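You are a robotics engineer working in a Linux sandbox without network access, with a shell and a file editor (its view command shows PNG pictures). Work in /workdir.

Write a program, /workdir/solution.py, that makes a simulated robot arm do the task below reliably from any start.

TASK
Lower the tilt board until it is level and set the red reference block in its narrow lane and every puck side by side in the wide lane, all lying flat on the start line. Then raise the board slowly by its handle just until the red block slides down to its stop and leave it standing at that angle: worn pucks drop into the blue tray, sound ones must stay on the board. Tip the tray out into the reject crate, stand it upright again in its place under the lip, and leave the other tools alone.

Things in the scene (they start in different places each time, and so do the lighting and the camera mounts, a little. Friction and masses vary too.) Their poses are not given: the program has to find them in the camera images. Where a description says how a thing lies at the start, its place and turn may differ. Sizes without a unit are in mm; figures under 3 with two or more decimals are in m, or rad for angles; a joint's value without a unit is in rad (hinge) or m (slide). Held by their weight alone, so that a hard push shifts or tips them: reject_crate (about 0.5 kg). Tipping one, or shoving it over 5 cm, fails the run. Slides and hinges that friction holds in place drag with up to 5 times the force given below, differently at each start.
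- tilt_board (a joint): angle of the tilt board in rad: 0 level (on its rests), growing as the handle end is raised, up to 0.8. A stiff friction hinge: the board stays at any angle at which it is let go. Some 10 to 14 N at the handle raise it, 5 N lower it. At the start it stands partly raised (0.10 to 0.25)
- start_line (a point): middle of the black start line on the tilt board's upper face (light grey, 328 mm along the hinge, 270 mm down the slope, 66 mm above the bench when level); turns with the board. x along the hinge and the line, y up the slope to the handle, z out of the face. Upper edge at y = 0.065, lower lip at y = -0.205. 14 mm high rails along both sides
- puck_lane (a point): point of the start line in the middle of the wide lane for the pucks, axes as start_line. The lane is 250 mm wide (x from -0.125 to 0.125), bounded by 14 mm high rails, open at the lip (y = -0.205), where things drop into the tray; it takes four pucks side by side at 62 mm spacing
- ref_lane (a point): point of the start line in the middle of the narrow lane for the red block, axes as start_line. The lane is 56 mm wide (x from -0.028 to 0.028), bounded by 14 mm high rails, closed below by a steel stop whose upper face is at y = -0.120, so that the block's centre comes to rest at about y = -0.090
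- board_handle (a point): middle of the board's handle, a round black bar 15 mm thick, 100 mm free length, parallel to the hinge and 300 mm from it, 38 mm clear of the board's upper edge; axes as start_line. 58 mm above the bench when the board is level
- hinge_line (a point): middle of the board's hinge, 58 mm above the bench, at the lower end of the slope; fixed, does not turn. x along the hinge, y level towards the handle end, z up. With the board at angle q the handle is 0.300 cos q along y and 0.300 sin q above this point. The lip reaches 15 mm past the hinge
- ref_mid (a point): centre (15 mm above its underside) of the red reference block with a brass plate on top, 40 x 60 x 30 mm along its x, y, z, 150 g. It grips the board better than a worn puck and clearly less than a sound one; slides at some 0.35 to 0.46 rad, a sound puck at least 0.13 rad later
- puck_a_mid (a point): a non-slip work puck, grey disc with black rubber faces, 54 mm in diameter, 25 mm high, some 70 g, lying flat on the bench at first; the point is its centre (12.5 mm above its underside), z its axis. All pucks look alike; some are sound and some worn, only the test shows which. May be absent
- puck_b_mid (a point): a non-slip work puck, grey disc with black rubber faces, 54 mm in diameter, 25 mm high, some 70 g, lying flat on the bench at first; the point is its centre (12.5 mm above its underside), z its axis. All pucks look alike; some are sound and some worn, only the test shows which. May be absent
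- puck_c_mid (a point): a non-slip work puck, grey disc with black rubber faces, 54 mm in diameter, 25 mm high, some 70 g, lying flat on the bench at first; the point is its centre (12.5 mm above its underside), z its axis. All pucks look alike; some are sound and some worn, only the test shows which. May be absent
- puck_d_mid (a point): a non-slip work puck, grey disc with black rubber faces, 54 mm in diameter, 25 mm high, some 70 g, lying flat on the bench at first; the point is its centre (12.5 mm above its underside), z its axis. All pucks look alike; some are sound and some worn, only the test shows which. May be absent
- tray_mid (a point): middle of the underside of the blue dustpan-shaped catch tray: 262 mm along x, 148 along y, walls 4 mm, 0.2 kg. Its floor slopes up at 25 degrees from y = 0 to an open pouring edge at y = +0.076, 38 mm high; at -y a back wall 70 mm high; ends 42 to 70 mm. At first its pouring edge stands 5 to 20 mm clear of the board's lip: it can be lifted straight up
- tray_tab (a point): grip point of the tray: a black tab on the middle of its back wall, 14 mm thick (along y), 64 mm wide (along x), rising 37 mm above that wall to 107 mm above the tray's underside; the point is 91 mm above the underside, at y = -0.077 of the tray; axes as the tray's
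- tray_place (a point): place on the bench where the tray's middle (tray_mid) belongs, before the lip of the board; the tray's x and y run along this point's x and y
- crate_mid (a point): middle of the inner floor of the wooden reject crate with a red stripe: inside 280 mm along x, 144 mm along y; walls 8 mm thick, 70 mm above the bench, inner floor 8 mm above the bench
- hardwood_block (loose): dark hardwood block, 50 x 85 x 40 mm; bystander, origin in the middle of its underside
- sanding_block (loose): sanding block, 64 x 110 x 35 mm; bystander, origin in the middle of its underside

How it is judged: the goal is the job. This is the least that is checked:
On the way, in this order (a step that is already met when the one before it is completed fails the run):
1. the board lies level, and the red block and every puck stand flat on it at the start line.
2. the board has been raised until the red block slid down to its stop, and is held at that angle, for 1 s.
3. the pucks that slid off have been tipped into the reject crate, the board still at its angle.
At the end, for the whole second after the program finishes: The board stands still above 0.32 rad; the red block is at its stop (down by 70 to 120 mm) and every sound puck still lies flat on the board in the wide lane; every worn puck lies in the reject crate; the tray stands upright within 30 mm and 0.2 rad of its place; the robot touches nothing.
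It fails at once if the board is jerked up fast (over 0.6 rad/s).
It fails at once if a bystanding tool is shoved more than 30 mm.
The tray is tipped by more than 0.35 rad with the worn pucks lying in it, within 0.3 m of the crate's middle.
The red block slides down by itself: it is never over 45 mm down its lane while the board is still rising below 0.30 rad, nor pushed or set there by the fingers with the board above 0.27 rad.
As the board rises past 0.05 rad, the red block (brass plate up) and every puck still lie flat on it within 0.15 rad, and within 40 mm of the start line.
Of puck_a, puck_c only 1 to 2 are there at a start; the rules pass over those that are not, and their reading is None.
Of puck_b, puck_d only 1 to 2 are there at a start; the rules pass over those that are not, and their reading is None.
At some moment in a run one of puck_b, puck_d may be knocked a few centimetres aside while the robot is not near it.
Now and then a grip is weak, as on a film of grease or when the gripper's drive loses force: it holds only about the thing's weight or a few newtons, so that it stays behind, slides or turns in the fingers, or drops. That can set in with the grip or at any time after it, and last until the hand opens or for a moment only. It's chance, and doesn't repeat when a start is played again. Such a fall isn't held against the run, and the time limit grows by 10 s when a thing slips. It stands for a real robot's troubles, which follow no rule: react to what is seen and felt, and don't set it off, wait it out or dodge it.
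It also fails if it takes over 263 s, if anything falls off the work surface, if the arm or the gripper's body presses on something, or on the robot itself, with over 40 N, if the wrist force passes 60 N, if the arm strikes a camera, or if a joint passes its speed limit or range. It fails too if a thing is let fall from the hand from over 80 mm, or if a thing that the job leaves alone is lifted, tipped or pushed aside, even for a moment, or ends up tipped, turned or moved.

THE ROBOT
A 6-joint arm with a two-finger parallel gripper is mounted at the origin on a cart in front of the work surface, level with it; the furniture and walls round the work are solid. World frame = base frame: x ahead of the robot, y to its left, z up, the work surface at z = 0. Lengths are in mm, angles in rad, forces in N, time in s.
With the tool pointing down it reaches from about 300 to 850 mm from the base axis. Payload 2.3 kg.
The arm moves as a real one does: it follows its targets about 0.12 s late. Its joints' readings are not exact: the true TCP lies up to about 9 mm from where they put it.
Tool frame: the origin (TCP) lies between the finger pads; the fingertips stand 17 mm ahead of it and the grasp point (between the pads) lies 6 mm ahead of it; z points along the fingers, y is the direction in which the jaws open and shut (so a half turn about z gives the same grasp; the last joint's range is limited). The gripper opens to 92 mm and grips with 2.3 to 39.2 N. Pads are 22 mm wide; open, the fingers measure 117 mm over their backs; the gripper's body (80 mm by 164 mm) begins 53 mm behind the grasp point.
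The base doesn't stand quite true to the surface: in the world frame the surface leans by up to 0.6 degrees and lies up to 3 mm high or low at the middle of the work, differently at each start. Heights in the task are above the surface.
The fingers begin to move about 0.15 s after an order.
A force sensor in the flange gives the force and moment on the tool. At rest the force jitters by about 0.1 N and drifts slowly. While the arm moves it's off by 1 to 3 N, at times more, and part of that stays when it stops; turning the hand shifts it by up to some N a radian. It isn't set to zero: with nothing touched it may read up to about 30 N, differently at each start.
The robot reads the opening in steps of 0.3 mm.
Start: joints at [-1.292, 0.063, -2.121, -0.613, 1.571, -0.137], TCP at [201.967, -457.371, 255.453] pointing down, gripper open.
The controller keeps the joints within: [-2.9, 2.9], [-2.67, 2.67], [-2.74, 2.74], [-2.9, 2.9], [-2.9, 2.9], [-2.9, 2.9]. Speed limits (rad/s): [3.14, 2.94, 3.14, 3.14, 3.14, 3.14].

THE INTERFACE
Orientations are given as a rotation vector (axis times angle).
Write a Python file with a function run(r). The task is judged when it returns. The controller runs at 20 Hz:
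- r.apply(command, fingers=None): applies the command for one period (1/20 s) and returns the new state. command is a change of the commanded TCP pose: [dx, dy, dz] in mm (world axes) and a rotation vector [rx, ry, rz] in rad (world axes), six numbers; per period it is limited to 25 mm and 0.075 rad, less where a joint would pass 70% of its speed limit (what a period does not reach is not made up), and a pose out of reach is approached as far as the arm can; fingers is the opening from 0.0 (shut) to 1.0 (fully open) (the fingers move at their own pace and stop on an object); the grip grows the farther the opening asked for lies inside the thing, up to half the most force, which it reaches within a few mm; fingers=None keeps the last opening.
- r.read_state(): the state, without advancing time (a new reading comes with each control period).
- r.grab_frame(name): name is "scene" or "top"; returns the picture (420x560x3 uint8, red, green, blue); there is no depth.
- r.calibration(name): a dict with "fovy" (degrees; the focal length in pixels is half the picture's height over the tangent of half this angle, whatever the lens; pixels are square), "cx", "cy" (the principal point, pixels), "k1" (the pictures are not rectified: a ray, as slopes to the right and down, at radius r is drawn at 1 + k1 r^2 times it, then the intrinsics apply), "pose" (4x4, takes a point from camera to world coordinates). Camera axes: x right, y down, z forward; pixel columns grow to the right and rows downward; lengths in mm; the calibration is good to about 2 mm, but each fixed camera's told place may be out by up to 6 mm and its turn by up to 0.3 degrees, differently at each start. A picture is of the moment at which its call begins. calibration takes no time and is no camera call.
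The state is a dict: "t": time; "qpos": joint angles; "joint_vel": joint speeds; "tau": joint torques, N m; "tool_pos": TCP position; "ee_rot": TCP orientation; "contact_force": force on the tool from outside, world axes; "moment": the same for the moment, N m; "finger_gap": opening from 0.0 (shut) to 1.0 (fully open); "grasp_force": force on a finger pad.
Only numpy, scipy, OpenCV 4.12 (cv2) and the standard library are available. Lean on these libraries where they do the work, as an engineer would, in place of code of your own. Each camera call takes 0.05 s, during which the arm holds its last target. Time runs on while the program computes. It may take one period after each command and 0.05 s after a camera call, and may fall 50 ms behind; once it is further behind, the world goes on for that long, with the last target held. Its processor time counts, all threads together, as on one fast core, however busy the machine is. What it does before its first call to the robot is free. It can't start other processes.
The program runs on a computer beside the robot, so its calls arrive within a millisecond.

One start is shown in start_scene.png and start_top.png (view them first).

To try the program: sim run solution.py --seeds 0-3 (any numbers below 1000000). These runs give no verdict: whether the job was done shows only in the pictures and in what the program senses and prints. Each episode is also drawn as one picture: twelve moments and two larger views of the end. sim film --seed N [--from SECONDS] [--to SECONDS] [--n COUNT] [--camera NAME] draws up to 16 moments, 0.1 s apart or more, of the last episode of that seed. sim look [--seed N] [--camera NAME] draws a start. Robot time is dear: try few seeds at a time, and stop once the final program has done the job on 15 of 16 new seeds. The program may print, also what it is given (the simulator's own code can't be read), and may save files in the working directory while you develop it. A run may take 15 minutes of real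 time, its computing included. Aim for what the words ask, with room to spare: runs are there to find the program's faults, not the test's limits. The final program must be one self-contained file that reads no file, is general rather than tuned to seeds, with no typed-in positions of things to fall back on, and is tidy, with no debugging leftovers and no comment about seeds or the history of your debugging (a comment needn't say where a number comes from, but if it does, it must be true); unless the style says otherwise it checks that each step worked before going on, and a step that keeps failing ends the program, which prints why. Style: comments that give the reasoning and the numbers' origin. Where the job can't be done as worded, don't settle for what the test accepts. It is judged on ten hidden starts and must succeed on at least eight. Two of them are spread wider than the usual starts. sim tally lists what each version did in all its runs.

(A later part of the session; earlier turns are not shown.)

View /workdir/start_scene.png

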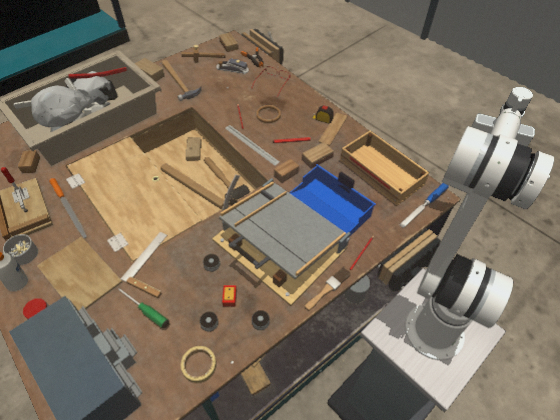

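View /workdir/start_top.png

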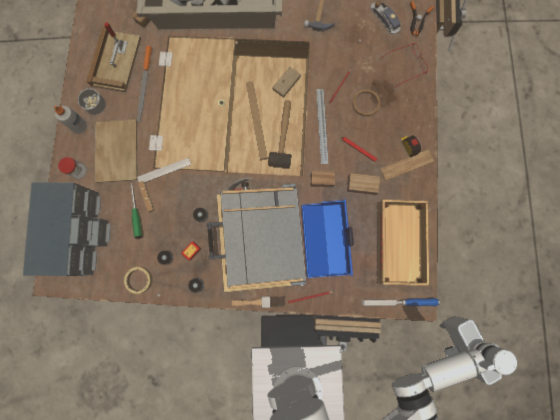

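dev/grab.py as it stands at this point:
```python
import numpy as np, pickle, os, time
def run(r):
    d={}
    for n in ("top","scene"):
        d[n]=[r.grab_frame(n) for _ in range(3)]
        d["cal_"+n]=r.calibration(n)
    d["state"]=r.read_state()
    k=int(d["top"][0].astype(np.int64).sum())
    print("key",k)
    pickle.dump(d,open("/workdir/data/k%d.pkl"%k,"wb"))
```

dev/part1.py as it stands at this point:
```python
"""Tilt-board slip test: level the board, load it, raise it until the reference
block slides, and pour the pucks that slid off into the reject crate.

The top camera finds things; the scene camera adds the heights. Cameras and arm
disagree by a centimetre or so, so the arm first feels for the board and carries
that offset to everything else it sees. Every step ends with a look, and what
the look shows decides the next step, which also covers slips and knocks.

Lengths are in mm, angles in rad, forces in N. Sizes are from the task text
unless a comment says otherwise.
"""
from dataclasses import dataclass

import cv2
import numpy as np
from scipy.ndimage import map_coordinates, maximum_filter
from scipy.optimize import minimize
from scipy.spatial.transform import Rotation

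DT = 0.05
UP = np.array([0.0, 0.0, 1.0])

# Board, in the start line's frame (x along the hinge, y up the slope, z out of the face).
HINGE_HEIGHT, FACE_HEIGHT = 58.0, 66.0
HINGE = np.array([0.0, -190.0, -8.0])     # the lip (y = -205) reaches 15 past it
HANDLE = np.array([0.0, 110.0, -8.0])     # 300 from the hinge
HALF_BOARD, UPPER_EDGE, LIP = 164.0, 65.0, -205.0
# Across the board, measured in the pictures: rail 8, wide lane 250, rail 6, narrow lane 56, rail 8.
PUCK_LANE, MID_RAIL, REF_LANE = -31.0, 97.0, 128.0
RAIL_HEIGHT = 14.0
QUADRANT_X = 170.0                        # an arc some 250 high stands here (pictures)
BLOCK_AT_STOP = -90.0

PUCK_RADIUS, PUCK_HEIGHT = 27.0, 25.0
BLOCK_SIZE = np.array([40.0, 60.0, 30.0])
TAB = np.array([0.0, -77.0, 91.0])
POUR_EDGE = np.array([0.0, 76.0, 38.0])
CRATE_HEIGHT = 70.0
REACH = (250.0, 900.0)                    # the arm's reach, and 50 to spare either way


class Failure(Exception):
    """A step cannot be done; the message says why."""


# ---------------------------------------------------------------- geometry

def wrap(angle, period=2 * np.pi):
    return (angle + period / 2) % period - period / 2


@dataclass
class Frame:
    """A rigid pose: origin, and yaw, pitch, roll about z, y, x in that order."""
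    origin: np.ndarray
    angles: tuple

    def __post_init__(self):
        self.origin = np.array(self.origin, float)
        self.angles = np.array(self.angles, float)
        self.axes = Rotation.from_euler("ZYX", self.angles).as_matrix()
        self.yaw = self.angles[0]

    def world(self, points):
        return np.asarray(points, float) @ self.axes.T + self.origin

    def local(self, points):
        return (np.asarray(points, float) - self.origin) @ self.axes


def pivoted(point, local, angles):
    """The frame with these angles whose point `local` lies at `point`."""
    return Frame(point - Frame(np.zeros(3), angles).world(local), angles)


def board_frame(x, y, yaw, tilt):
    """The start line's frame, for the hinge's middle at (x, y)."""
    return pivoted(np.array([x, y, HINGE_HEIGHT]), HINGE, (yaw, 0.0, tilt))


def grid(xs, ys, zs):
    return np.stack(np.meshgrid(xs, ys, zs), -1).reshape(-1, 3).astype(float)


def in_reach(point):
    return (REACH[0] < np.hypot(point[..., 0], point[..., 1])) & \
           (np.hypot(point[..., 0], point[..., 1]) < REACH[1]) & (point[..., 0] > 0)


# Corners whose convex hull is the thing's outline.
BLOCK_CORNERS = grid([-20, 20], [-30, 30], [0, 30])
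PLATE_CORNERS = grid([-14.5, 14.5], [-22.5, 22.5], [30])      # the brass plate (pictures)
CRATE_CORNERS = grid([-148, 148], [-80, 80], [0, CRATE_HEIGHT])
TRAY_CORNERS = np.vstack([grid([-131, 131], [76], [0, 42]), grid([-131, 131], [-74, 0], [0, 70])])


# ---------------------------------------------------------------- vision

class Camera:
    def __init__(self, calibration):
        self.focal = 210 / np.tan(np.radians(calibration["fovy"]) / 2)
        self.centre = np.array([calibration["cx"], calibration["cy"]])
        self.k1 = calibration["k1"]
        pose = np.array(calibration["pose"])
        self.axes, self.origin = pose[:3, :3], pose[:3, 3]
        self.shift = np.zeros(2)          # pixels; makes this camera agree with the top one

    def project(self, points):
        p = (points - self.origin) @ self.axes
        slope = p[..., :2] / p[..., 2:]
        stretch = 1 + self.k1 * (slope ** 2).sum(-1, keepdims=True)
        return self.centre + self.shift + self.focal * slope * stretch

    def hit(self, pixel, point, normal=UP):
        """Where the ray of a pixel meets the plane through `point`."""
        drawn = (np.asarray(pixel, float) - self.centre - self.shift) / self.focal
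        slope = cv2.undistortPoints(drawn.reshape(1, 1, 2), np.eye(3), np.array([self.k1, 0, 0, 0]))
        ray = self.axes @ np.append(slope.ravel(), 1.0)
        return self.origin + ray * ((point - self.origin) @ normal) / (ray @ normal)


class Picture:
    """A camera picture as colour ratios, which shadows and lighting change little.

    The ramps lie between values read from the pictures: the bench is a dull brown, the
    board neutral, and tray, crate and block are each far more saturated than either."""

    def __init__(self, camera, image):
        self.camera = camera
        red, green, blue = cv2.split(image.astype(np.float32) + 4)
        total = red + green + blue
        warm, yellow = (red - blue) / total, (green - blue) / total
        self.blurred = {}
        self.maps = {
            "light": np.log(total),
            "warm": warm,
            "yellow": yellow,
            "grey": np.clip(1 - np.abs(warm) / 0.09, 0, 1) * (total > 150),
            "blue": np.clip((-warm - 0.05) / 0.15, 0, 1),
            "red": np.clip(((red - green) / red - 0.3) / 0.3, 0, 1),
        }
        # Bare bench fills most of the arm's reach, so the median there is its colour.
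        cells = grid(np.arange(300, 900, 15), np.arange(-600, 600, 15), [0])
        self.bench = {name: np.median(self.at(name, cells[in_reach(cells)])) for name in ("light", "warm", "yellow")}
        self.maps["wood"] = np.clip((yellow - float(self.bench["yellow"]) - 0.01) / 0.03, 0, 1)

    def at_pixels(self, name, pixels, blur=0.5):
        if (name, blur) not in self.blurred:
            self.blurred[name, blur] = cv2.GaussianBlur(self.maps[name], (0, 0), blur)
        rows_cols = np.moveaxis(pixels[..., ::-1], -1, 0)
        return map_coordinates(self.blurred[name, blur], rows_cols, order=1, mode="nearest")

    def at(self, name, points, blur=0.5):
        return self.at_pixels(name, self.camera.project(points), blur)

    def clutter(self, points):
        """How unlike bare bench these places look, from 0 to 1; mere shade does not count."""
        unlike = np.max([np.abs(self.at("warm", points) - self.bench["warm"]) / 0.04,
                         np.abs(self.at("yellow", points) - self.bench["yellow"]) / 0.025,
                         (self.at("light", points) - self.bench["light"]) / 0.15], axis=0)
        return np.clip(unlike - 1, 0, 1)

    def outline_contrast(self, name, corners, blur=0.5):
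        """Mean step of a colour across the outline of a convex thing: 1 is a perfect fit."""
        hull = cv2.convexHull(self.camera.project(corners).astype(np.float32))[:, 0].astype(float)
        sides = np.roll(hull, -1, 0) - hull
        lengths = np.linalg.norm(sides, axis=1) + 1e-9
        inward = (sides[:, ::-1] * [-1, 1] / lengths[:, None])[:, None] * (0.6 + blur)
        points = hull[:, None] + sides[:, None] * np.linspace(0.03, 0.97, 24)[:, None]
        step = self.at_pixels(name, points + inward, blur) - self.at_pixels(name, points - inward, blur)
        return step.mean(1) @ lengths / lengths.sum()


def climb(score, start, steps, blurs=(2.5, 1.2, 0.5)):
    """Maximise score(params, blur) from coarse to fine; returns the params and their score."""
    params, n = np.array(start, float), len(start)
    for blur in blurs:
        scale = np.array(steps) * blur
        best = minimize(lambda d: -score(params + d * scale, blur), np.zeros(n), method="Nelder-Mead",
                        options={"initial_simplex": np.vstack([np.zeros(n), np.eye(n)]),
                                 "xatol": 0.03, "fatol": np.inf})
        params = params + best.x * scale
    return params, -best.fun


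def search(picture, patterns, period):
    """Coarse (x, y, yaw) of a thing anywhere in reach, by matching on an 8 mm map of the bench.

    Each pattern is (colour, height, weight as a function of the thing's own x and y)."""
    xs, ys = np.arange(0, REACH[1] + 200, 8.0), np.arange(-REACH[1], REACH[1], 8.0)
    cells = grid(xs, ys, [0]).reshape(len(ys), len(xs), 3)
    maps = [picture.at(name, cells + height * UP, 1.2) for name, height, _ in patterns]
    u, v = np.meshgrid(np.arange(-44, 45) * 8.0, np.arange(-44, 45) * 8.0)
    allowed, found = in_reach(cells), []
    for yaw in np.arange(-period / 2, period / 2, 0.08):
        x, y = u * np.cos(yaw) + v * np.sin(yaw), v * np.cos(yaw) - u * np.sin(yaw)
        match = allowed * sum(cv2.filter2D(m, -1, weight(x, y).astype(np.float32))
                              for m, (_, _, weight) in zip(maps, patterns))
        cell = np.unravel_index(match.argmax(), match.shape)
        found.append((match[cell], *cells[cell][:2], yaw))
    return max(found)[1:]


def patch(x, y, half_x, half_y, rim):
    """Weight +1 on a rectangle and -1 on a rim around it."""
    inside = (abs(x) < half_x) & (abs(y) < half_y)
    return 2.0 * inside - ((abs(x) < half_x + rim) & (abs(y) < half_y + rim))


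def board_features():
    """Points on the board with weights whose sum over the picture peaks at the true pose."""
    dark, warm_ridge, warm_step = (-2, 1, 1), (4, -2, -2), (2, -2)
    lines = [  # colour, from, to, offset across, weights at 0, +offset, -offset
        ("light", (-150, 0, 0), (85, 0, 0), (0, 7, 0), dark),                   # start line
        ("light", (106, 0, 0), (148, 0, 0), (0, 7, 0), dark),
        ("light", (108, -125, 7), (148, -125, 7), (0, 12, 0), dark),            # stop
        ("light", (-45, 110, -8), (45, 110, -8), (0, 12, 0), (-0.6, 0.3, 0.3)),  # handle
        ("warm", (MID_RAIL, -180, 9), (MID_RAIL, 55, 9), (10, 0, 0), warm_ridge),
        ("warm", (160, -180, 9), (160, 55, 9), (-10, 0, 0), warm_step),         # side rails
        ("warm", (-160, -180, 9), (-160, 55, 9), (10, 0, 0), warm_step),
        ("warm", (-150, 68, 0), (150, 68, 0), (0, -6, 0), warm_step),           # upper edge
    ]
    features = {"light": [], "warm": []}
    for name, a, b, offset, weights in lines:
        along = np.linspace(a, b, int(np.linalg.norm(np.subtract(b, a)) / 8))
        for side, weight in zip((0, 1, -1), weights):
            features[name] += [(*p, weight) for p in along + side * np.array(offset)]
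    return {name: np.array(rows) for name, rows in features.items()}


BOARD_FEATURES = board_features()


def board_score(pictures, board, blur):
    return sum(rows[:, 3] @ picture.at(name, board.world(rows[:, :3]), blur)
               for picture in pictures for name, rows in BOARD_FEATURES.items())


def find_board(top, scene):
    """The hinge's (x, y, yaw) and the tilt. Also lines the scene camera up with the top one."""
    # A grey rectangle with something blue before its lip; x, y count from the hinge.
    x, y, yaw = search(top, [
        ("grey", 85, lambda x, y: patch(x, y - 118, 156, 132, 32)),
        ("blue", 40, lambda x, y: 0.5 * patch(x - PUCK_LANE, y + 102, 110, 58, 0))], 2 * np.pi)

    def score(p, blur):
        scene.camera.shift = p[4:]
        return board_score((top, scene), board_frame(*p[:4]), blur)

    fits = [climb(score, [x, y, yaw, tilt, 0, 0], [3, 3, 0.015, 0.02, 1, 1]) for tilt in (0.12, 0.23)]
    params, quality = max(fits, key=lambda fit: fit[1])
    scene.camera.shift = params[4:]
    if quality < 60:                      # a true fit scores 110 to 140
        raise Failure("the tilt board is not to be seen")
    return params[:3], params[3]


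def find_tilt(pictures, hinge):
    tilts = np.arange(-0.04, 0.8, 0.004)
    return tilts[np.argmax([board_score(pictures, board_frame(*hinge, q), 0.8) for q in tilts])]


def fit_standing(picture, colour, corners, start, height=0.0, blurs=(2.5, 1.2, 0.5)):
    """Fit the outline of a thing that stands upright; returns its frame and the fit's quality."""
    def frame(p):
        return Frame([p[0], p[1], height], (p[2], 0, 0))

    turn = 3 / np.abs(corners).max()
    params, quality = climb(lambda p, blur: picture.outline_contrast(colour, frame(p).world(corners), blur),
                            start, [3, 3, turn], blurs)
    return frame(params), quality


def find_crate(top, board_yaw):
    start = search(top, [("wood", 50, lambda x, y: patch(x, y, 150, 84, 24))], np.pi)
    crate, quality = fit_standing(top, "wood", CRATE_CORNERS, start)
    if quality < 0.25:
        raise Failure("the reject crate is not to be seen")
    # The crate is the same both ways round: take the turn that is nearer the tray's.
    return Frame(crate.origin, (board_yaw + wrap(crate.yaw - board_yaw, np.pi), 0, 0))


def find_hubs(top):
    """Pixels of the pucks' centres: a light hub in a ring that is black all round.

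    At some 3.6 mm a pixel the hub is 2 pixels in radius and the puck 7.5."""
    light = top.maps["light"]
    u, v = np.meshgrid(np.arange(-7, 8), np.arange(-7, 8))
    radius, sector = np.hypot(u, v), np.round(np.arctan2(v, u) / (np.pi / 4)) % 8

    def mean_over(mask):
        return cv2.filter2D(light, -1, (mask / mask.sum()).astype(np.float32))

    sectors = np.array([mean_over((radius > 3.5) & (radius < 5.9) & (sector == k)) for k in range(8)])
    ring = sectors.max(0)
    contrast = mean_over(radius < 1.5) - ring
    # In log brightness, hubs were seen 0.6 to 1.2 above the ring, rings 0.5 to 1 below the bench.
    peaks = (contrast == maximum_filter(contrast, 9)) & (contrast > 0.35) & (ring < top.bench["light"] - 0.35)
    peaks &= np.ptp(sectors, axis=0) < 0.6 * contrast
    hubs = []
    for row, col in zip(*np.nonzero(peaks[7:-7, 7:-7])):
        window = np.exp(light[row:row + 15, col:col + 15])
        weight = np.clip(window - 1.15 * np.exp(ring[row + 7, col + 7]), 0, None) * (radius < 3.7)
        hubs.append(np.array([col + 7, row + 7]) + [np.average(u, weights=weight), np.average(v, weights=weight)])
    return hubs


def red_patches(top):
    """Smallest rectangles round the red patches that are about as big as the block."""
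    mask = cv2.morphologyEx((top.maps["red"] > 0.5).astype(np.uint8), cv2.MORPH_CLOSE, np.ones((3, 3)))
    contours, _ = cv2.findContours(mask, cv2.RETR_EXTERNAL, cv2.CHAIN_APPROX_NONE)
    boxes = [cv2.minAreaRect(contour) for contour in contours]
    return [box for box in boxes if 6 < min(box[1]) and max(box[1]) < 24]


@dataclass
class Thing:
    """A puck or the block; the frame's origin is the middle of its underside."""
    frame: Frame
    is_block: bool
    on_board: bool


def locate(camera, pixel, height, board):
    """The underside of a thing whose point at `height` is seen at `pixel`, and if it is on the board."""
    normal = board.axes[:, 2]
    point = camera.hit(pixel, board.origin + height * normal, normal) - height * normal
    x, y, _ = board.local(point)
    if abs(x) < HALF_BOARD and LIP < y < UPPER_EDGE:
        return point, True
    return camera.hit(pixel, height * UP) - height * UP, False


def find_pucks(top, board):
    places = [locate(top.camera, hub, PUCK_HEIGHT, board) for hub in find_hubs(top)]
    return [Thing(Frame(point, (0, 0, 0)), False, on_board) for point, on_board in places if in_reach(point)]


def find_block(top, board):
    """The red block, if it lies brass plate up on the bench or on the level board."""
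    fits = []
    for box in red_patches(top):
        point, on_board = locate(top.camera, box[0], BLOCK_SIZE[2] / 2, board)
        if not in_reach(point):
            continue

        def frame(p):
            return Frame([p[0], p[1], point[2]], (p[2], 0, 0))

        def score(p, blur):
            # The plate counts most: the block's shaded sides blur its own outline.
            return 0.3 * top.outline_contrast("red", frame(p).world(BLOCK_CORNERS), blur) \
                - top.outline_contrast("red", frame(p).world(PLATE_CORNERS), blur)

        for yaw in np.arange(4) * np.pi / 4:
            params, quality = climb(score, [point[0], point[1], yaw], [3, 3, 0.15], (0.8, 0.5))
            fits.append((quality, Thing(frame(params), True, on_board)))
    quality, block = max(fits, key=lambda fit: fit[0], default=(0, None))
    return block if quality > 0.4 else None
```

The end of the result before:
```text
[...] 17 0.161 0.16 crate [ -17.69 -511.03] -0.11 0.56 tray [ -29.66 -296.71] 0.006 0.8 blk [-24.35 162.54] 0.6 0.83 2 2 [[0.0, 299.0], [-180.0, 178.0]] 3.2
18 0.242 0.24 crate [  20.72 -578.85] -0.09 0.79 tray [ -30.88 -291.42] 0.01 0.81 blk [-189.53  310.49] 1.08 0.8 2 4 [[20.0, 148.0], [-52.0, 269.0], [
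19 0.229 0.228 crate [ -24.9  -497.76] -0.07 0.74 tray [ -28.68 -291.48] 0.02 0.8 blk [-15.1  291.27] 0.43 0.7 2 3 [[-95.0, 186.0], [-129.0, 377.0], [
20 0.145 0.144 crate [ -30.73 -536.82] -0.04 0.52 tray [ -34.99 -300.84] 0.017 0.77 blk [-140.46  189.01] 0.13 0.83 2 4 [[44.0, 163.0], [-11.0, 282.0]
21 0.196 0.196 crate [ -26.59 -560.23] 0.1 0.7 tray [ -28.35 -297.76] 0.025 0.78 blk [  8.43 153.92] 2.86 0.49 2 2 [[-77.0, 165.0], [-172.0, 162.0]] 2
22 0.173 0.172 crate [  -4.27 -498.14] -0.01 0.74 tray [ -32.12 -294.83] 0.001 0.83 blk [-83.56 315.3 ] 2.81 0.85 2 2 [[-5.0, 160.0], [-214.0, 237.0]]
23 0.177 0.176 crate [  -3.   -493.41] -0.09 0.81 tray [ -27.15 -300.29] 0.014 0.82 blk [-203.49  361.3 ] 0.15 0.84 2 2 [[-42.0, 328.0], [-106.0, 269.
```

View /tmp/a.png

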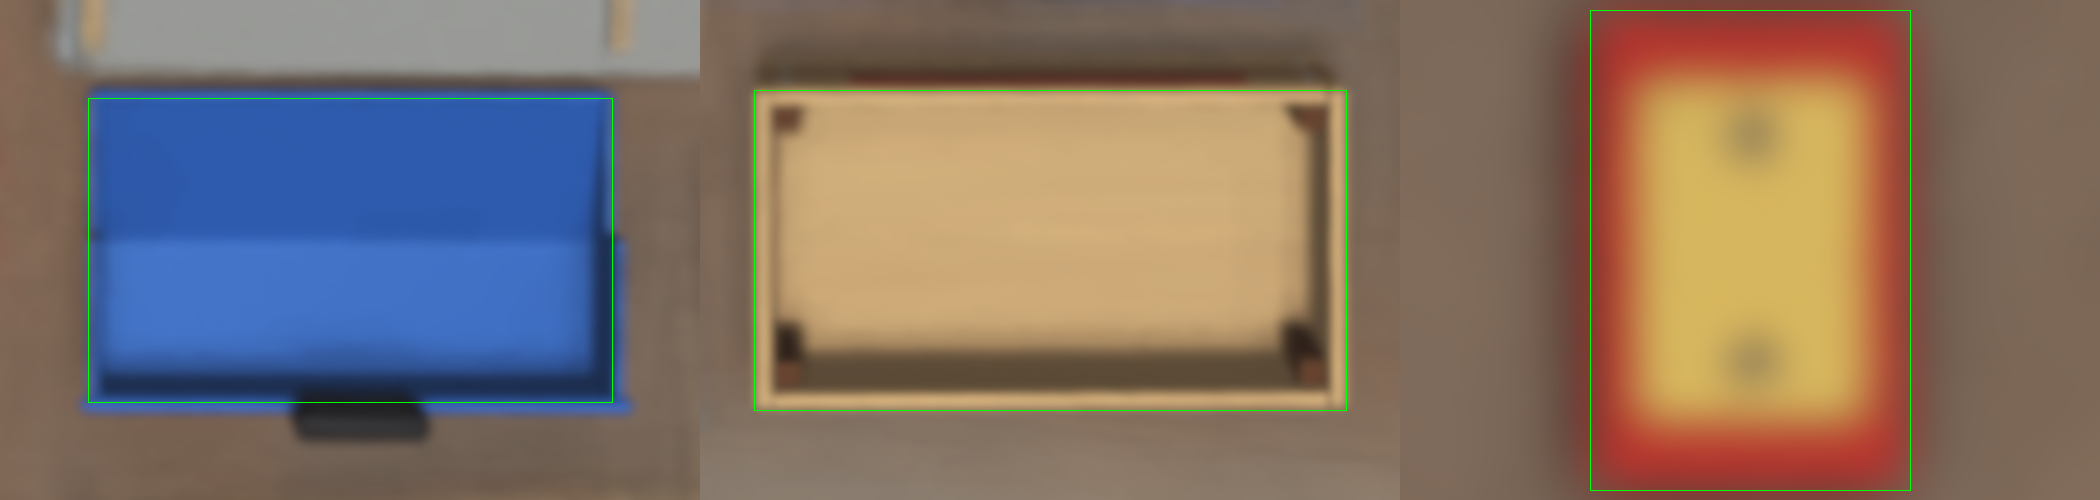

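```bash
cd /workdir; sed -i 's/return block if quality > 0.4 else None/return block if quality > 0.3 else None       # 0.7 to 1 in full view, 0.5 half under the handle/' dev/part1.py
cat > dev/part2.py <<'E'


# ---------------------------------------------------------------- the arm

MAX_OPENING = 92.0
GRASP_AHEAD, TIP_AHEAD = 6.0, 11.0        # TCP to grasp point, and grasp point to fingertips
PAD_HALF_WIDTH, FINGER_THICKNESS = 11.0, 12.5
TIP_THICKNESS = 9.0                       # fingers taper: found by touching the handle's bar
FIRM_GRIP = 14.0                          # a sound grip reads 19.7


class Hand:
    """Moves the grasp point, in the top camera's coordinates.

    The hand's angles are those of a Frame whose z runs up the hand and whose y is the way the
    jaws move: all zero is straight down, pitch leans it along the pads, roll across them."""

    def __init__(self, robot):
        self.robot = robot
        self.state = robot.read_state()
        self.offset = np.zeros(3)         # the arm's coordinates less the camera's
        self.flip = Rotation.from_euler("x", np.pi)
        self.adopt_reading()

    def adopt_reading(self):
        """Take the pose the arm reports for the one last commanded; true at rest in free air."""
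        self.angles = (Rotation.from_rotvec(self.state["ee_rot"]) * self.flip).as_euler("ZYX")
        self.point = self.where()
        self.command = self.tool_pose(self.point, self.angles)

    def tool_pose(self, point, angles):
        turn = Rotation.from_euler("ZYX", angles)
        return point + self.offset + GRASP_AHEAD * turn.apply(UP), turn * self.flip

    def where(self):
        return self.state["tool_pos"] - self.tool_pose(np.zeros(3), self.angles)[0]

    def correct(self, error):
        """The hand turned out to be at a place it had taken for `error` further on."""
        self.offset = self.offset + error
        self.point = self.point - error

    @property
    def force(self):
        return np.array(self.state["contact_force"])

    @property
    def gap(self):
        return self.state["finger_gap"] * MAX_OPENING

    def holds(self, width):
        """Whether the jaws are shut on something this wide; the pads give 1 to 2 mm."""
        return abs(self.gap - (width - 1)) < 4

    def holds_firmly(self, width):
        return self.holds(width) and self.state["grasp_force"] > FIRM_GRIP

    def step(self, point=None, angles=None, opening=None):
        self.point = self.point if point is None else np.array(point, float)
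        self.angles = self.angles if angles is None else np.array(angles, float)
        position, turn = self.tool_pose(self.point, self.angles)
        change = np.r_[position - self.command[0], (turn * self.command[1].inv()).as_rotvec()]
        self.command = position, turn
        self.state = self.robot.apply(change, None if opening is None else opening / MAX_OPENING)

    def wait(self, seconds):
        for _ in range(round(seconds / DT)):
            self.step()

    def fingers(self, opening):
        """Open or shut the jaws and wait until they stand still."""
        self.step(opening=opening)
        self.wait(0.25)
        for _ in range(20):
            before = self.gap
            self.wait(0.1)
            if abs(self.gap - before) < 0.4:
                return

    def relax(self):
        """Stop pushing: ask for the place where the hand has been held up."""
        self.step(self.where())

    def follow(self, path, seconds, stop=None):
        """Run along path(0..1), easing in and out. False if stop() or a bump cut it short."""
        count, unloaded = max(int(np.ceil(seconds / DT)), 2), self.force
        for i in range(1, count + 1):
            self.step(*path((1 - np.cos(np.pi * i / count)) / 2))
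            if np.linalg.norm(self.force - unloaded) > 20:      # free moves read up to some 6
                self.relax()
                return False
            if stop and stop():
                return False
        return True

    def try_move(self, point, angles=None, speed=260.0, stop=None):
        """A straight move. The mean speeds keep the peaks inside the controller's limits per period."""
        start, turn = self.point, self.angles
        shift = np.asarray(point) - start
        spin = np.zeros(3) if angles is None else np.asarray(angles) - turn
        distance = np.linalg.norm(shift)
        seconds = max(np.hypot(distance / speed, np.linalg.norm(spin) / 0.8), np.sqrt(distance / 300))
        return self.follow(lambda u: (start + u * shift, turn + u * spin), seconds, stop)

    def move(self, point, angles=None, speed=260.0):
        if not self.try_move(point, angles, speed):
            raise Failure(f"the hand ran into something at {self.where().round()}")

    def rise_to(self, height):
        if self.point[2] < height:
            self.move([*self.point[:2], height])

    def arrive(self, point, angles=None, speed=260.0):
        """Move and settle. What the controller clipped on the way is lost, so check and make it up."""
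        angles = self.angles if angles is None else angles
        for _ in range(3):
            self.move(point, angles, speed)
            self.wait(0.35)
            turn_error = (Rotation.from_rotvec(self.state["ee_rot"]) * self.command[1].inv()).magnitude()
            if np.linalg.norm(self.where() - point) < 4 and turn_error < 0.03:
                return
            self.wait(0.3)
            self.adopt_reading()
            self.angles[0] = angles[0] + wrap(self.angles[0] - angles[0])
        raise Failure(f"the arm cannot reach {np.round(point)}")

    def feel(self, direction, quick, slow):
        """Advance `quick` mm at 30 mm/s, then `slow` mm at 10, until something is touched.

        Returns the place of the touch, or None. The threshold of 4 N is well over the
        sensor's 1 N wander at these speeds; the slow touch ends at 10 to 20 N."""
        start, unloaded, done = self.point, self.force, 0.0
        while done < quick + slow:
            done += (30 if done < quick else 10) * DT
            self.step(start + done * direction)
            if (unloaded - self.force) @ direction > 4:
                touch = self.where()
                self.step(touch - 0.5 * direction)
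                return touch
        return None


# ---------------------------------------------------------------- choosing a grip

LEAN = -0.3     # leaning along the pads moves the gripper's body 16 mm and more off the quadrant


@dataclass
class Grip:
    angles: tuple
    width: float
    clearance: float
    merit: float

    @property
    def opening(self):
        return self.width + 20            # 10 a side covers what is left of the arm's error

    @property
    def tip_drop(self):
        """How far the fingertips' lowest corner lies below the grasp point."""
        return TIP_AHEAD * np.cos(self.angles[1]) + PAD_HALF_WIDTH * abs(np.sin(self.angles[1]))


def box_distance(points, low, high):
    outside = np.maximum(np.array(low) - points, points - np.array(high))
    return np.linalg.norm(np.maximum(outside, 0), axis=1) + np.minimum(outside.max(1), 0)


def fixed_obstacles(board, with_plate):
    """The board's parts as (frame, low corner, high corner); sizes not in the task are from the pictures."""
    level = board_frame(*board.world(HINGE)[:2], board.yaw, 0.0)
    boxes = [(board, (x - half, -195, 0), (x + half, 60, RAIL_HEIGHT))
             for x, half in ((-160, 4), (MID_RAIL, 3), (160, 4))]
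    boxes += [(board, (100, -132, 0), (156, -120, 16)),                        # stop
              (board, (-62, UPPER_EDGE, -17), (62, 120, 1)),                   # handle
              (level, (QUADRANT_X, -80, -66), (200, 45, 190)),                 # quadrant
              (level, (-182, -205, -66), (182, 84, -54))]                      # base
    if with_plate:
        boxes.append((board, (-HALF_BOARD, LIP, -66), (HALF_BOARD, UPPER_EDGE, 0)))
    return boxes


def clearance(points, boxes, things):
    gaps = [box_distance(frame.local(points), low, high).min() for frame, low, high in boxes]
    for thing in things:
        p = thing.frame.local(points)
        if thing.is_block:
            gaps.append(box_distance(p, BLOCK_CORNERS.min(0), BLOCK_CORNERS.max(0)).min())
        else:
            radial = np.c_[np.hypot(p[:, 0], p[:, 1]), p[:, 2]]
            gaps.append(box_distance(radial, (-PUCK_RADIUS, 0), (PUCK_RADIUS, PUCK_HEIGHT)).min())
    return min(gaps)


def usable_yaws(yaws, point):
    """These yaws, unwound to suit the last joint, without those that are near its limit of 2.9."""
    middle = np.arctan2(point[1], point[0]) - 0.13      # its zero, from the start pose
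    return [middle + wrap(yaw - middle) for yaw in yaws if abs(wrap(yaw - middle)) < 2.65]


def choose_grip(thing, others, boxes, top, best_yaw):
    """The grip from above with most room for the fingers and the body, other things equal near best_yaw."""
    base = thing.frame.origin
    if thing.is_block:
        # Only a leaning grip on its ends fits the narrow lane; a grip on its sides costs a regrip.
        yaws = thing.frame.yaw + np.array([0, np.pi])
        options = [(yaw, LEAN, BLOCK_SIZE[1], 0) for yaw in usable_yaws(yaws, base)]
        options += [(yaw, lean, BLOCK_SIZE[0], 7) for yaw in usable_yaws(yaws + np.pi / 2, base)
                    for lean in (0, LEAN)]
    else:
        options = [(yaw, lean, 2 * PUCK_RADIUS, 1.0 * (lean != 0)) for lean in (0, LEAN)
                   for yaw in usable_yaws(best_yaw + np.arange(24) * np.pi / 12, base)]
    body = grid(np.linspace(-40, 40, 9), np.linspace(-82, 82, 17), [53, 90, 150])
    grips = []
    for yaw, lean, width, cost in options:
        grip = Grip((yaw, lean, 0.0), width, 0.0, 0.0)
        across = grip.opening / 2 + np.array([0, FINGER_THICKNESS / 2, FINGER_THICKNESS])
        fingers = grid([-11, 0, 11], np.r_[-across, across], np.arange(-TIP_AHEAD, 54, 8))
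        points = Frame(base + grip.tip_drop * UP, grip.angles).world(np.vstack([fingers, body]))
        swept = np.vstack([points + height * UP for height in (0, 15, 30, 50)])
        grip.clearance = clearance(swept, boxes, others)
        if not thing.on_board:
            # The tools that lie about are not modelled: keep the fingertips over bare bench.
            reach = grip.opening / 2 + np.array([4, 12, 20])
            cost += 10 * top.clutter(Frame(base, (yaw, 0, 0)).world(grid([-14, 0, 14], np.r_[-reach, reach], [8]))).mean()
        grip.merit = min(grip.clearance, 12) - cost - 0.7 * abs(yaw - best_yaw)
        grips.append(grip)
    return max(grips, key=lambda grip: grip.merit)


# ---------------------------------------------------------------- the job

TRAVEL_HEIGHT = 190.0                     # of the empty hand: over the tray's tab and the starting board
CARRY_HEIGHT = 106.0                      # of a load's underside: 15 over the pucks on the board
TIP_GAP = 4.0                             # fingertips above the surface while gripping
BAR, TAB_THICKNESS = 15.0, 14.0
TRIES = 4


class Job:
    def __init__(self, robot):
        self.robot = robot
        self.cameras = {name: Camera(robot.calibration(name)) for name in ("top", "scene")}
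        top, scene = self.picture("top"), self.picture("scene")
        self.hinge, self.tilt = find_board(top, scene)
        self.yaw = self.hinge[2]
        self.level = board_frame(*self.hinge, 0.0)
        self.crate = find_crate(top, self.yaw)
        self.tray_place = self.find_tray(top)
        self.puck_count = len(find_pucks(top, self.board))
        self.hand = Hand(robot)
        self.say(f"board at {self.tilt:.2f} rad, {self.puck_count} pucks")

    @property
    def board(self):
        return board_frame(*self.hinge, self.tilt)

    def say(self, text):
        print(f"{self.robot.read_state()['t']:6.1f} s  {text}")

    def picture(self, name):
        return Picture(self.cameras[name], self.robot.grab_frame(name))

    def travel(self, point, angles, speed=260.0):
        """Rise, then cross to `point`. Near the quadrant the hand only moves sideways, without turning."""
        def clear_of_quadrant(p):
            x, y, z = self.level.local(p)
            return self.level.world([30, y, z]) if x > 70 and -150 < y < 100 else None

        self.hand.rise_to(point[2])
        leave, enter = clear_of_quadrant(self.hand.point), clear_of_quadrant(point)
        if leave is not None:
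            self.hand.move(leave, speed=speed)
        if enter is not None:
            self.hand.move(enter, angles, speed)
        self.hand.arrive(point, angles, speed)

    def look(self, side):
        """A top picture, with the arm moved away past the board's lip (-1) or its handle (+1)."""
        height = max(TRAVEL_HEIGHT, self.board.world(HANDLE)[2] + 50)
        self.travel([*self.level.world([-90, -260 if side < 0 else 300, 0])[:2], height], (self.yaw, 0, 0))
        return self.picture("top")

    def measure_tilt(self):
        self.tilt = find_tilt((self.look(-1), self.picture("scene")), self.hinge)

    # ---- arm and camera

    def feel_for_board(self):
        """Touch the face, the middle rail and the handle with shut fingers: one touch for each axis.

        Each approach starts 25 short of the place seen, for the arm's 9 and the camera's 13 of error."""
        hand, board = self.hand, self.board

        def touch(axis, sign, expected):
            direction = sign * board.axes[:, axis]
            place = hand.feel(direction, 0, 50)
            if place is None:
                raise Failure("the board is not where the camera shows it")
            hand.correct((board.local(place)[axis] - expected) * board.axes[:, axis])
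            hand.move(hand.point - 4 * direction)

        at_rail = MID_RAIL - 3 - PAD_HALF_WIDTH
        hand.step(opening=0)
        self.travel([*board.world([at_rail - 25, -80, 40])[:2], hand.point[2]], board.angles)
        hand.arrive(board.world([at_rail - 25, -80, TIP_AHEAD + 25]))
        touch(2, -1, TIP_AHEAD)
        hand.wait(0.2)
        touch(0, +1, at_rail)
        at_bar = HANDLE[1] + BAR / 2 + TIP_THICKNESS
        hand.move(hand.point + 30 * board.axes[:, 2])
        hand.move(board.world([0, at_bar + 25, TIP_AHEAD + 30]))
        hand.arrive(board.world([0, at_bar + 25, HANDLE[2] + 2]))
        touch(1, -1, at_bar)
        hand.move(hand.point + 40 * board.axes[:, 2])
        self.say(f"arm less camera: {hand.offset.round(1)} mm")

    # ---- the handle

    def grip_handle(self, slant):
        """Grip the bar with the hand slanted outwards from the board's normal."""
        hand, board = self.hand, self.board
        pose = Frame(board.world(HANDLE), (self.yaw, 0, self.tilt - slant))
        hand.step(opening=42)             # puts the inner finger in the middle of the gap
        self.travel(pose.world([0, 0, 45]), pose.angles)
        if hand.feel(-pose.axes[:, 2], 45, 0) is None:
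            hand.wait(0.2)
            hand.fingers(0)
            hand.relax()
            hand.wait(0.2)
        return hand.holds(BAR)

    def leave_handle(self):
        self.hand.relax()
        self.hand.fingers(42)
        self.hand.move(Frame(self.hand.point, self.hand.angles).world([0, 0, 50]))

    def swing(self, change, unloaded):
        """Turn hand and board about the hinge for one period; returns the push along the board's normal.

        The hand gives way to sideways force, which would only use up the pads' friction."""
        hand, before = self.hand, self.board
        force = (hand.force - unloaded) @ before.axes
        give = 0.012 * (force - np.clip(force, -3, 3)) * [1, 1, 0]
        self.tilt += change
        hand.step(self.board.world(before.local(hand.point) + give), hand.angles + [0, 0, change])
        return force[2]

    def held_tilt(self):
        _, y, z = self.level.local(self.hand.where()) - HINGE
        return np.arctan2(z, y)

    def lower_board(self):
        for _ in range(TRIES):
            seated, unloaded, drag = False, self.hand.force, []
            if self.grip_handle(0.0):
                # Down at 0.08 rad/s until the rests push back harder than the hinge did.
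                while self.tilt > -0.06 and self.hand.holds(BAR) and not seated:
                    drag.append(self.swing(-0.004, unloaded))
                    if drag[-1] > 45:
                        break
                    seated = self.tilt < 0.02 and drag[-1] > np.median(drag) + 8
            self.say(f"lowering: drag {np.median(drag or [0]):.0f} N, rests felt: {seated}, at {self.held_tilt():.3f}")
            self.leave_handle()
            self.measure_tilt()
            if seated and self.tilt < 0.04:             # the cameras give it to some 0.02
                self.tilt = 0.0
                return
            self.tilt = max(self.tilt, 0.0)
        raise Failure("the board does not go down to its rests")

    def block_position(self, top):
        """How far up the slope the red in the narrow lane lies, or None if there is too little of it."""
        lane = grid(REF_LANE + np.arange(-24, 25, 3), np.arange(-135, 60, 3), [BLOCK_SIZE[2]])
        red = top.at("red", self.board.world(lane))
        return np.average(lane[:, 1], weights=red) if red.sum() > 30 else None

    def raise_until_slide(self, unloaded):
        """Raise the held board until the block is at its stop; False if the bar slips away first."""
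        hand, last, pull = self.hand, None, 0.0
        while self.tilt < 0.7:
            if not hand.holds(BAR):
                return False
            if pull > 48:
                raise Failure("the hinge is too stiff to raise within the wrist's limit")
            if self.tilt < 0.30:          # the block holds until some 0.35
                pull = -self.swing(0.004, unloaded)
                continue
            position = self.block_position(self.picture("top"))
            if position is None:
                raise Failure("the red block is not to be seen in its lane")
            if position < BLOCK_AT_STOP + 8:
                self.say(f"block at its stop, board at {self.held_tilt():.3f} rad, pull {pull:.0f} N")
                return True
            # Creep on at 0.02 rad/s, and stand still for as long as the block is on its way.
            sliding, last = last is not None and position < last - 1.0, position
            for _ in range(2):
                pull = -self.swing(0.0 if sliding else 0.0015, unloaded)
        raise Failure("the red block does not slide")

    def raise_board(self):
        for _ in range(TRIES):
            unloaded = self.hand.force
            # Slanted, the outer finger lies under the bar and bears part of the pull without friction.
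            if self.grip_handle(0.6) and self.raise_until_slide(unloaded):
                self.hand.wait(2.0)       # lets the worn pucks run off
                self.leave_handle()
                return
            self.say("the handle slipped")
            self.leave_handle()
            self.measure_tilt()
        raise Failure("the handle keeps slipping")

    # ---- pucks and block

    def pick(self, thing, grip):
        """Lift a thing to the carrying height; returns the grasp point's height over its underside, or None."""
        hand, base = self.hand, thing.frame.origin
        hand.step(opening=grip.opening)
        self.travel([*base[:2], max(hand.point[2], 150)], grip.angles)
        hand.arrive(base + (grip.tip_drop + 42) * UP)
        # The fingertips find the surface, which also shows that they went down beside the thing.
        touch = hand.feel(-UP, 32, 22)
        if touch is None or touch[2] - grip.tip_drop - base[2] > 12:
            self.say("the fingers did not get down round it")
            return None
        hand.move(np.r_[base[:2], touch[2] + TIP_GAP])
        hand.fingers(0)
        hand.wait(0.1)
        if not hand.holds_firmly(grip.width):
            self.say(f"poor grip: {hand.gap:.0f} mm, {hand.state['grasp_force']:.0f} N")
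            hand.fingers(grip.opening)
            return None
        hang = hand.where()[2] - touch[2] + grip.tip_drop
        x, y, _ = self.level.local(base)
        if not thing.on_board and abs(x) < 100 and 0 < y < 170:      # out from under the handle
            hand.move(hand.point + self.level.axes @ [0, 12, 12])
        hand.rise_to(CARRY_HEIGHT + hang)
        if not hand.holds(grip.width):
            self.say("it slipped out on lifting")
            return None
        return hang

    def lower_onto(self, base, angles, grip, hang):
        """Carry the load over `base` and lower it; returns how much too high it touched, None if it is lost."""
        hand = self.hand
        self.travel([*base[:2], max(CARRY_HEIGHT, base[2] + 40) + hang], angles, 200.0)
        drop = hand.point[2] - hang - base[2]
        touch = hand.feel(-UP, drop - 7, 20) if hand.holds(grip.width) else None
        if touch is None or not hand.holds(grip.width):
            self.say("it slipped out on the way")
            return None
        return touch[2] - hang - base[2]

    def set_aside(self, thing, grip, hang, others):
        """Put the load on a free part of the board, where it can be gripped afresh."""
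        spots = self.level.world([(PUCK_LANE + x, y, 0) for y in (-10, -115) for x in (0, -60, 40)])
        room = [min([np.linalg.norm(spot - other.frame.origin) for other in others] + [100]) for spot in spots]
        yaw = self.yaw
        if thing.is_block and grip.width < BLOCK_SIZE[1]:
            yaw += np.copysign(np.pi / 2, self.hand.angles[0] - yaw)
        self.lower_onto(spots[np.argmax(room)], (yaw, *grip.angles[1:]), grip, hang)

    def transfer(self, thing, grip, x, others):
        """Move a thing to the start line at x, with the jaws along the slope, clear of its neighbours."""
        hang = self.pick(thing, grip)
        if hang is None:
            return
        if thing.is_block and grip.width < BLOCK_SIZE[1]:
            self.set_aside(thing, grip, hang, others)
        else:
            early = self.lower_onto(self.level.world([x, 0, 0]), (self.yaw, *grip.angles[1:]), grip, hang)
            if early is not None and early > RAIL_HEIGHT / 2:
                self.say(f"it touched {early:.0f} mm too high: on a rail, or shifted in the fingers")
                self.set_aside(thing, grip, hang, others)
        self.hand.fingers(grip.opening)

    def puck_slots(self):
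        """Places across the wide lane that leave like gaps between the pucks and to the rails."""
        n = self.puck_count
        gap = (250 - n * 2 * PUCK_RADIUS) / (n + 1)
        return list(PUCK_LANE + (np.arange(n) - (n - 1) / 2) * (2 * PUCK_RADIUS + gap)), gap

    def survey(self):
        """Look for the block and all the pucks."""
        for _ in range(TRIES):
            top = self.look(-1)
            block, pucks = find_block(top, self.level), find_pucks(top, self.level)
            self.puck_count = max(self.puck_count, len(pucks))
            if block and len(pucks) == self.puck_count:
                return top, block, pucks
            self.hand.wait(0.7)           # something may still be rolling
        raise Failure(f"{len(pucks)} of {self.puck_count} pucks are seen lying flat, "
                      f"the red block {'is' if block else 'is not'} seen plate up")

    def load_board(self):
        """Move one misplaced thing at a time, looking afresh each time, until all are on the line."""
        for _ in range(self.puck_count + 9):
            top, block, pucks = self.survey()
            free, gap = self.puck_slots()
            misplaced = []
            for thing in [block] + pucks:
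                x, y, _ = self.level.local(thing.frame.origin)
                on_line = thing.on_board and abs(y) < 8
                if thing.is_block:
                    placed = on_line and abs(x - REF_LANE) < 8 and abs(wrap(thing.frame.yaw - self.yaw, np.pi)) < 0.1
                else:
                    slot = min(free, key=lambda s: abs(s - x))
                    placed = on_line and abs(x - slot) < 0.6 * gap
                    if placed:
                        free.remove(slot)
                if not placed:
                    misplaced.append(thing)
            self.say("seen " + " ".join(str(self.level.local(t.frame.origin)[:2].round(1)) for t in [block] + pucks) + f" yaw {wrap(block.frame.yaw - self.yaw, np.pi):.3f}")
            if not misplaced:
                return
            moves = []
            for thing in misplaced:
                others = [other for other in [block] + pucks if other is not thing]
                grip = choose_grip(thing, others, fixed_obstacles(self.level, not thing.on_board), top, self.yaw)
                # First what can be gripped safely; of that, what is in the way on the board, then the block.
                moves.append(((min(grip.clearance, 6), thing.on_board, thing.is_block, grip.merit), thing, grip, others))
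            _, thing, grip, others = max(moves, key=lambda move: move[0])
            if grip.clearance < -2:
                raise Failure("there is no room for the fingers beside what is left")
            here = self.level.local(thing.frame.origin)[0]
            x = REF_LANE if thing.is_block else min(free, key=lambda s: abs(s - here))
            self.say(f"moving {'the block' if thing.is_block else 'a puck'} to x = {x:.1f} {grip}")
            self.transfer(thing, grip, x, others)
        raise Failure("the things do not stay on the start line")

    # ---- the tray

    def find_tray(self, top):
        x, y, yaw = search(top, [("blue", 40, lambda x, y: patch(x, y, 131, 76, 24))], np.pi)
        tray, quality = fit_standing(top, "blue", TRAY_CORNERS, (x, y, self.yaw + wrap(yaw - self.yaw, np.pi)))
        if quality < 0.45:                # 0.75 and more when it stands upright
            raise Failure("the tray is not seen standing upright")
        return tray

    def tray_is_empty(self, top, tray):
        """Whether the tray's floor is all blue; a puck covers 6 % of it even on edge."""
        floor = grid(np.arange(-118, 119, 4), np.arange(-54, 66, 4), [0])
        floor[:, 2] = 4 + np.maximum(floor[:, 1], 0) * np.tan(np.radians(25))
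        return np.mean(top.at("blue", tray.world(floor)) < 0.5) < 0.02

    def tray_over_crate(self, tip):
        """The hand's pose with the tray tipped this far and its lowest corner 15 over the crate's rim."""
        # Pucks leave beyond 25 degrees and fly some 30 on, so by then the edge is 30 short of the middle.
        edge = self.crate.world([0, np.interp(tip, [0, 0.45], [25, -30]), 0])
        tray = pivoted(edge, POUR_EDGE, (self.crate.yaw, 0, -tip))
        lift = CRATE_HEIGHT + np.interp(tip, [0, 0.45], [25, 15]) - tray.world(TRAY_CORNERS)[:, 2].min()
        return tray.world(TAB) + lift * UP, tray.angles

    def carry_tray(self, tray, tip):
        """Take the tray, pour it out if `tip` is not zero, and stand it in its place."""
        hand = self.hand
        hand.step(opening=44)
        self.travel([*tray.world(TAB)[:2], hand.point[2]], tray.angles)
        hand.arrive(tray.world(TAB) + 42 * UP)
        if hand.feel(-UP, 45, 0) is None:
            hand.wait(0.2)
            hand.fingers(0)
            hand.wait(0.1)
        if hand.holds_firmly(TAB_THICKNESS):
            height = self.tray_over_crate(0)[0][2]
            hand.move([*hand.point[:2], height], speed=80)
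            if tip:
                hand.move(*self.tray_over_crate(0), speed=130)
                hand.follow(lambda u: self.tray_over_crate(u * tip), tip / 0.3)
                hand.wait(1.2)
                hand.follow(lambda u: self.tray_over_crate((1 - u) * tip), tip / 0.55)
            home = self.tray_place.world(TAB - [0, 3, 0])       # 3 further from the lip than it stood
            hand.arrive([*home[:2], height], self.tray_place.angles, 130)
            hand.feel(-UP, height - home[2] - 12, 25)
        hand.fingers(44)

    def empty_tray(self):
        for attempt in range(TRIES):
            top = self.look(+1)
            tray = self.find_tray(top)
            shift = np.linalg.norm(tray.origin - self.tray_place.origin)
            empty = self.tray_is_empty(top, tray)
            self.say(f"tray {self.tray_place.local(tray.origin).round(1)} {tray.yaw - self.tray_place.yaw:.3f} empty {empty} pucks {[self.level.local(p.frame.origin).round().tolist() for p in find_pucks(top, self.board)]}")
            if empty and shift < 12 and abs(tray.yaw - self.tray_place.yaw) < 0.08:
                return
            self.carry_tray(tray, 0 if empty else 1.15)
        raise Failure("the tray does not come empty and back to its place")


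def run(r):
    try:
        job = Job(r)
        job.feel_for_board()
        job.lower_board()
        job.load_board()
        job.raise_board()
        job.empty_tray()
        job.say("done")
    except Failure as failure:
        print("Stopped:", failure)
E
cat > dev/wrap.py <<'E'


_run = run
def run(r):
    import pickle, zlib, traceback
    class P:
        log=[]; pics=[]
        def apply(s,c,f=None):
            st=r.apply(c,f); s.log.append(st); return st
        def read_state(s): return r.read_state()
        def calibration(s,n): return r.calibration(n)
        def grab_frame(s,n):
            t=r.read_state()['t']; im=r.grab_frame(n); s.pics.append((t,n,im)); return im
    p=P()
    try: _run(p)
    except Exception: print(traceback.format_exc())
    k=int(p.pics[0][2].astype(np.int64).sum()); print('key',k)
    q=np.array([s['qpos'] for s in p.log]); print('qmin',q.min(0).round(2),'qmax',q.max(0).round(2))
    pickle.dump((p.log,p.pics,{n:r.calibration(n) for n in('top','scene')}),open('/workdir/data/k%d.pkl'%k,'wb'))
E
cat > dev/go.sh <<'E'
cd /workdir; cat dev/part1.py dev/part2.py > solution.py; cat solution.py dev/wrap.py > dev/logged.py
sim run dev/logged.py --seeds $1 > /tmp/g.txt; cat /tmp/g.txt; cat /tmp/g.txt >> dev/all.txt
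python3 - <<'F'
import re,os
for b in re.split(r'(?m)^(?=seed \d+:)',open('/tmp/g.txt').read()):
    m=re.match(r'seed (\d+):.*?key (\d+)',b,re.S)
    if m: os.rename(f'data/k{m[2]}.pkl',f'data/run{m[1]}.pkl')
F
E
time bash dev/go.sh 0,5 2>&1 || true
```

```text
seed 0: ran (11.15 s, 0.6 s of it while the program computed)
  peaks (forces smoothed over 0.04 s; joint_speed as a share of its limit): {'wrist_N': 21.01, 'joint_speed': 0.26}
  printed:
       0.7 s  board at 0.22 rad, 3 pucks
    Stopped: the hand ran into something at [651.  68. 106.]
    key 91482719
    qmin [-1.29 -0.1  -2.28 -0.96  1.57 -0.14] qmax [-0.07  0.67 -1.75 -0.56  1.79  0.06]
seed 5: ran (12.13 s, 0.58 s of it while the program computed)
  peaks (forces smoothed over 0.04 s; joint_speed as a share of its limit): {'wrist_N': 18.97, 'joint_speed': 0.27}
  printed:
       0.7 s  board at 0.12 rad, 4 pucks
    Stopped: the hand ran into something at [640.  37.  94.]
    key 87131619
    qmin [-1.29 -0.08 -2.26 -0.98  1.57 -0.14] qmax [-0.09  0.69 -1.76 -0.53  1.69 -0.  ]
seed 0 drawn, picture: /workdir/pics/film_31_0.png
seed 5 drawn, picture: /workdir/pics/film_31_5.png
2 run

real	0m41.887s
user	0m0.125s
sys	0m0.061s
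```

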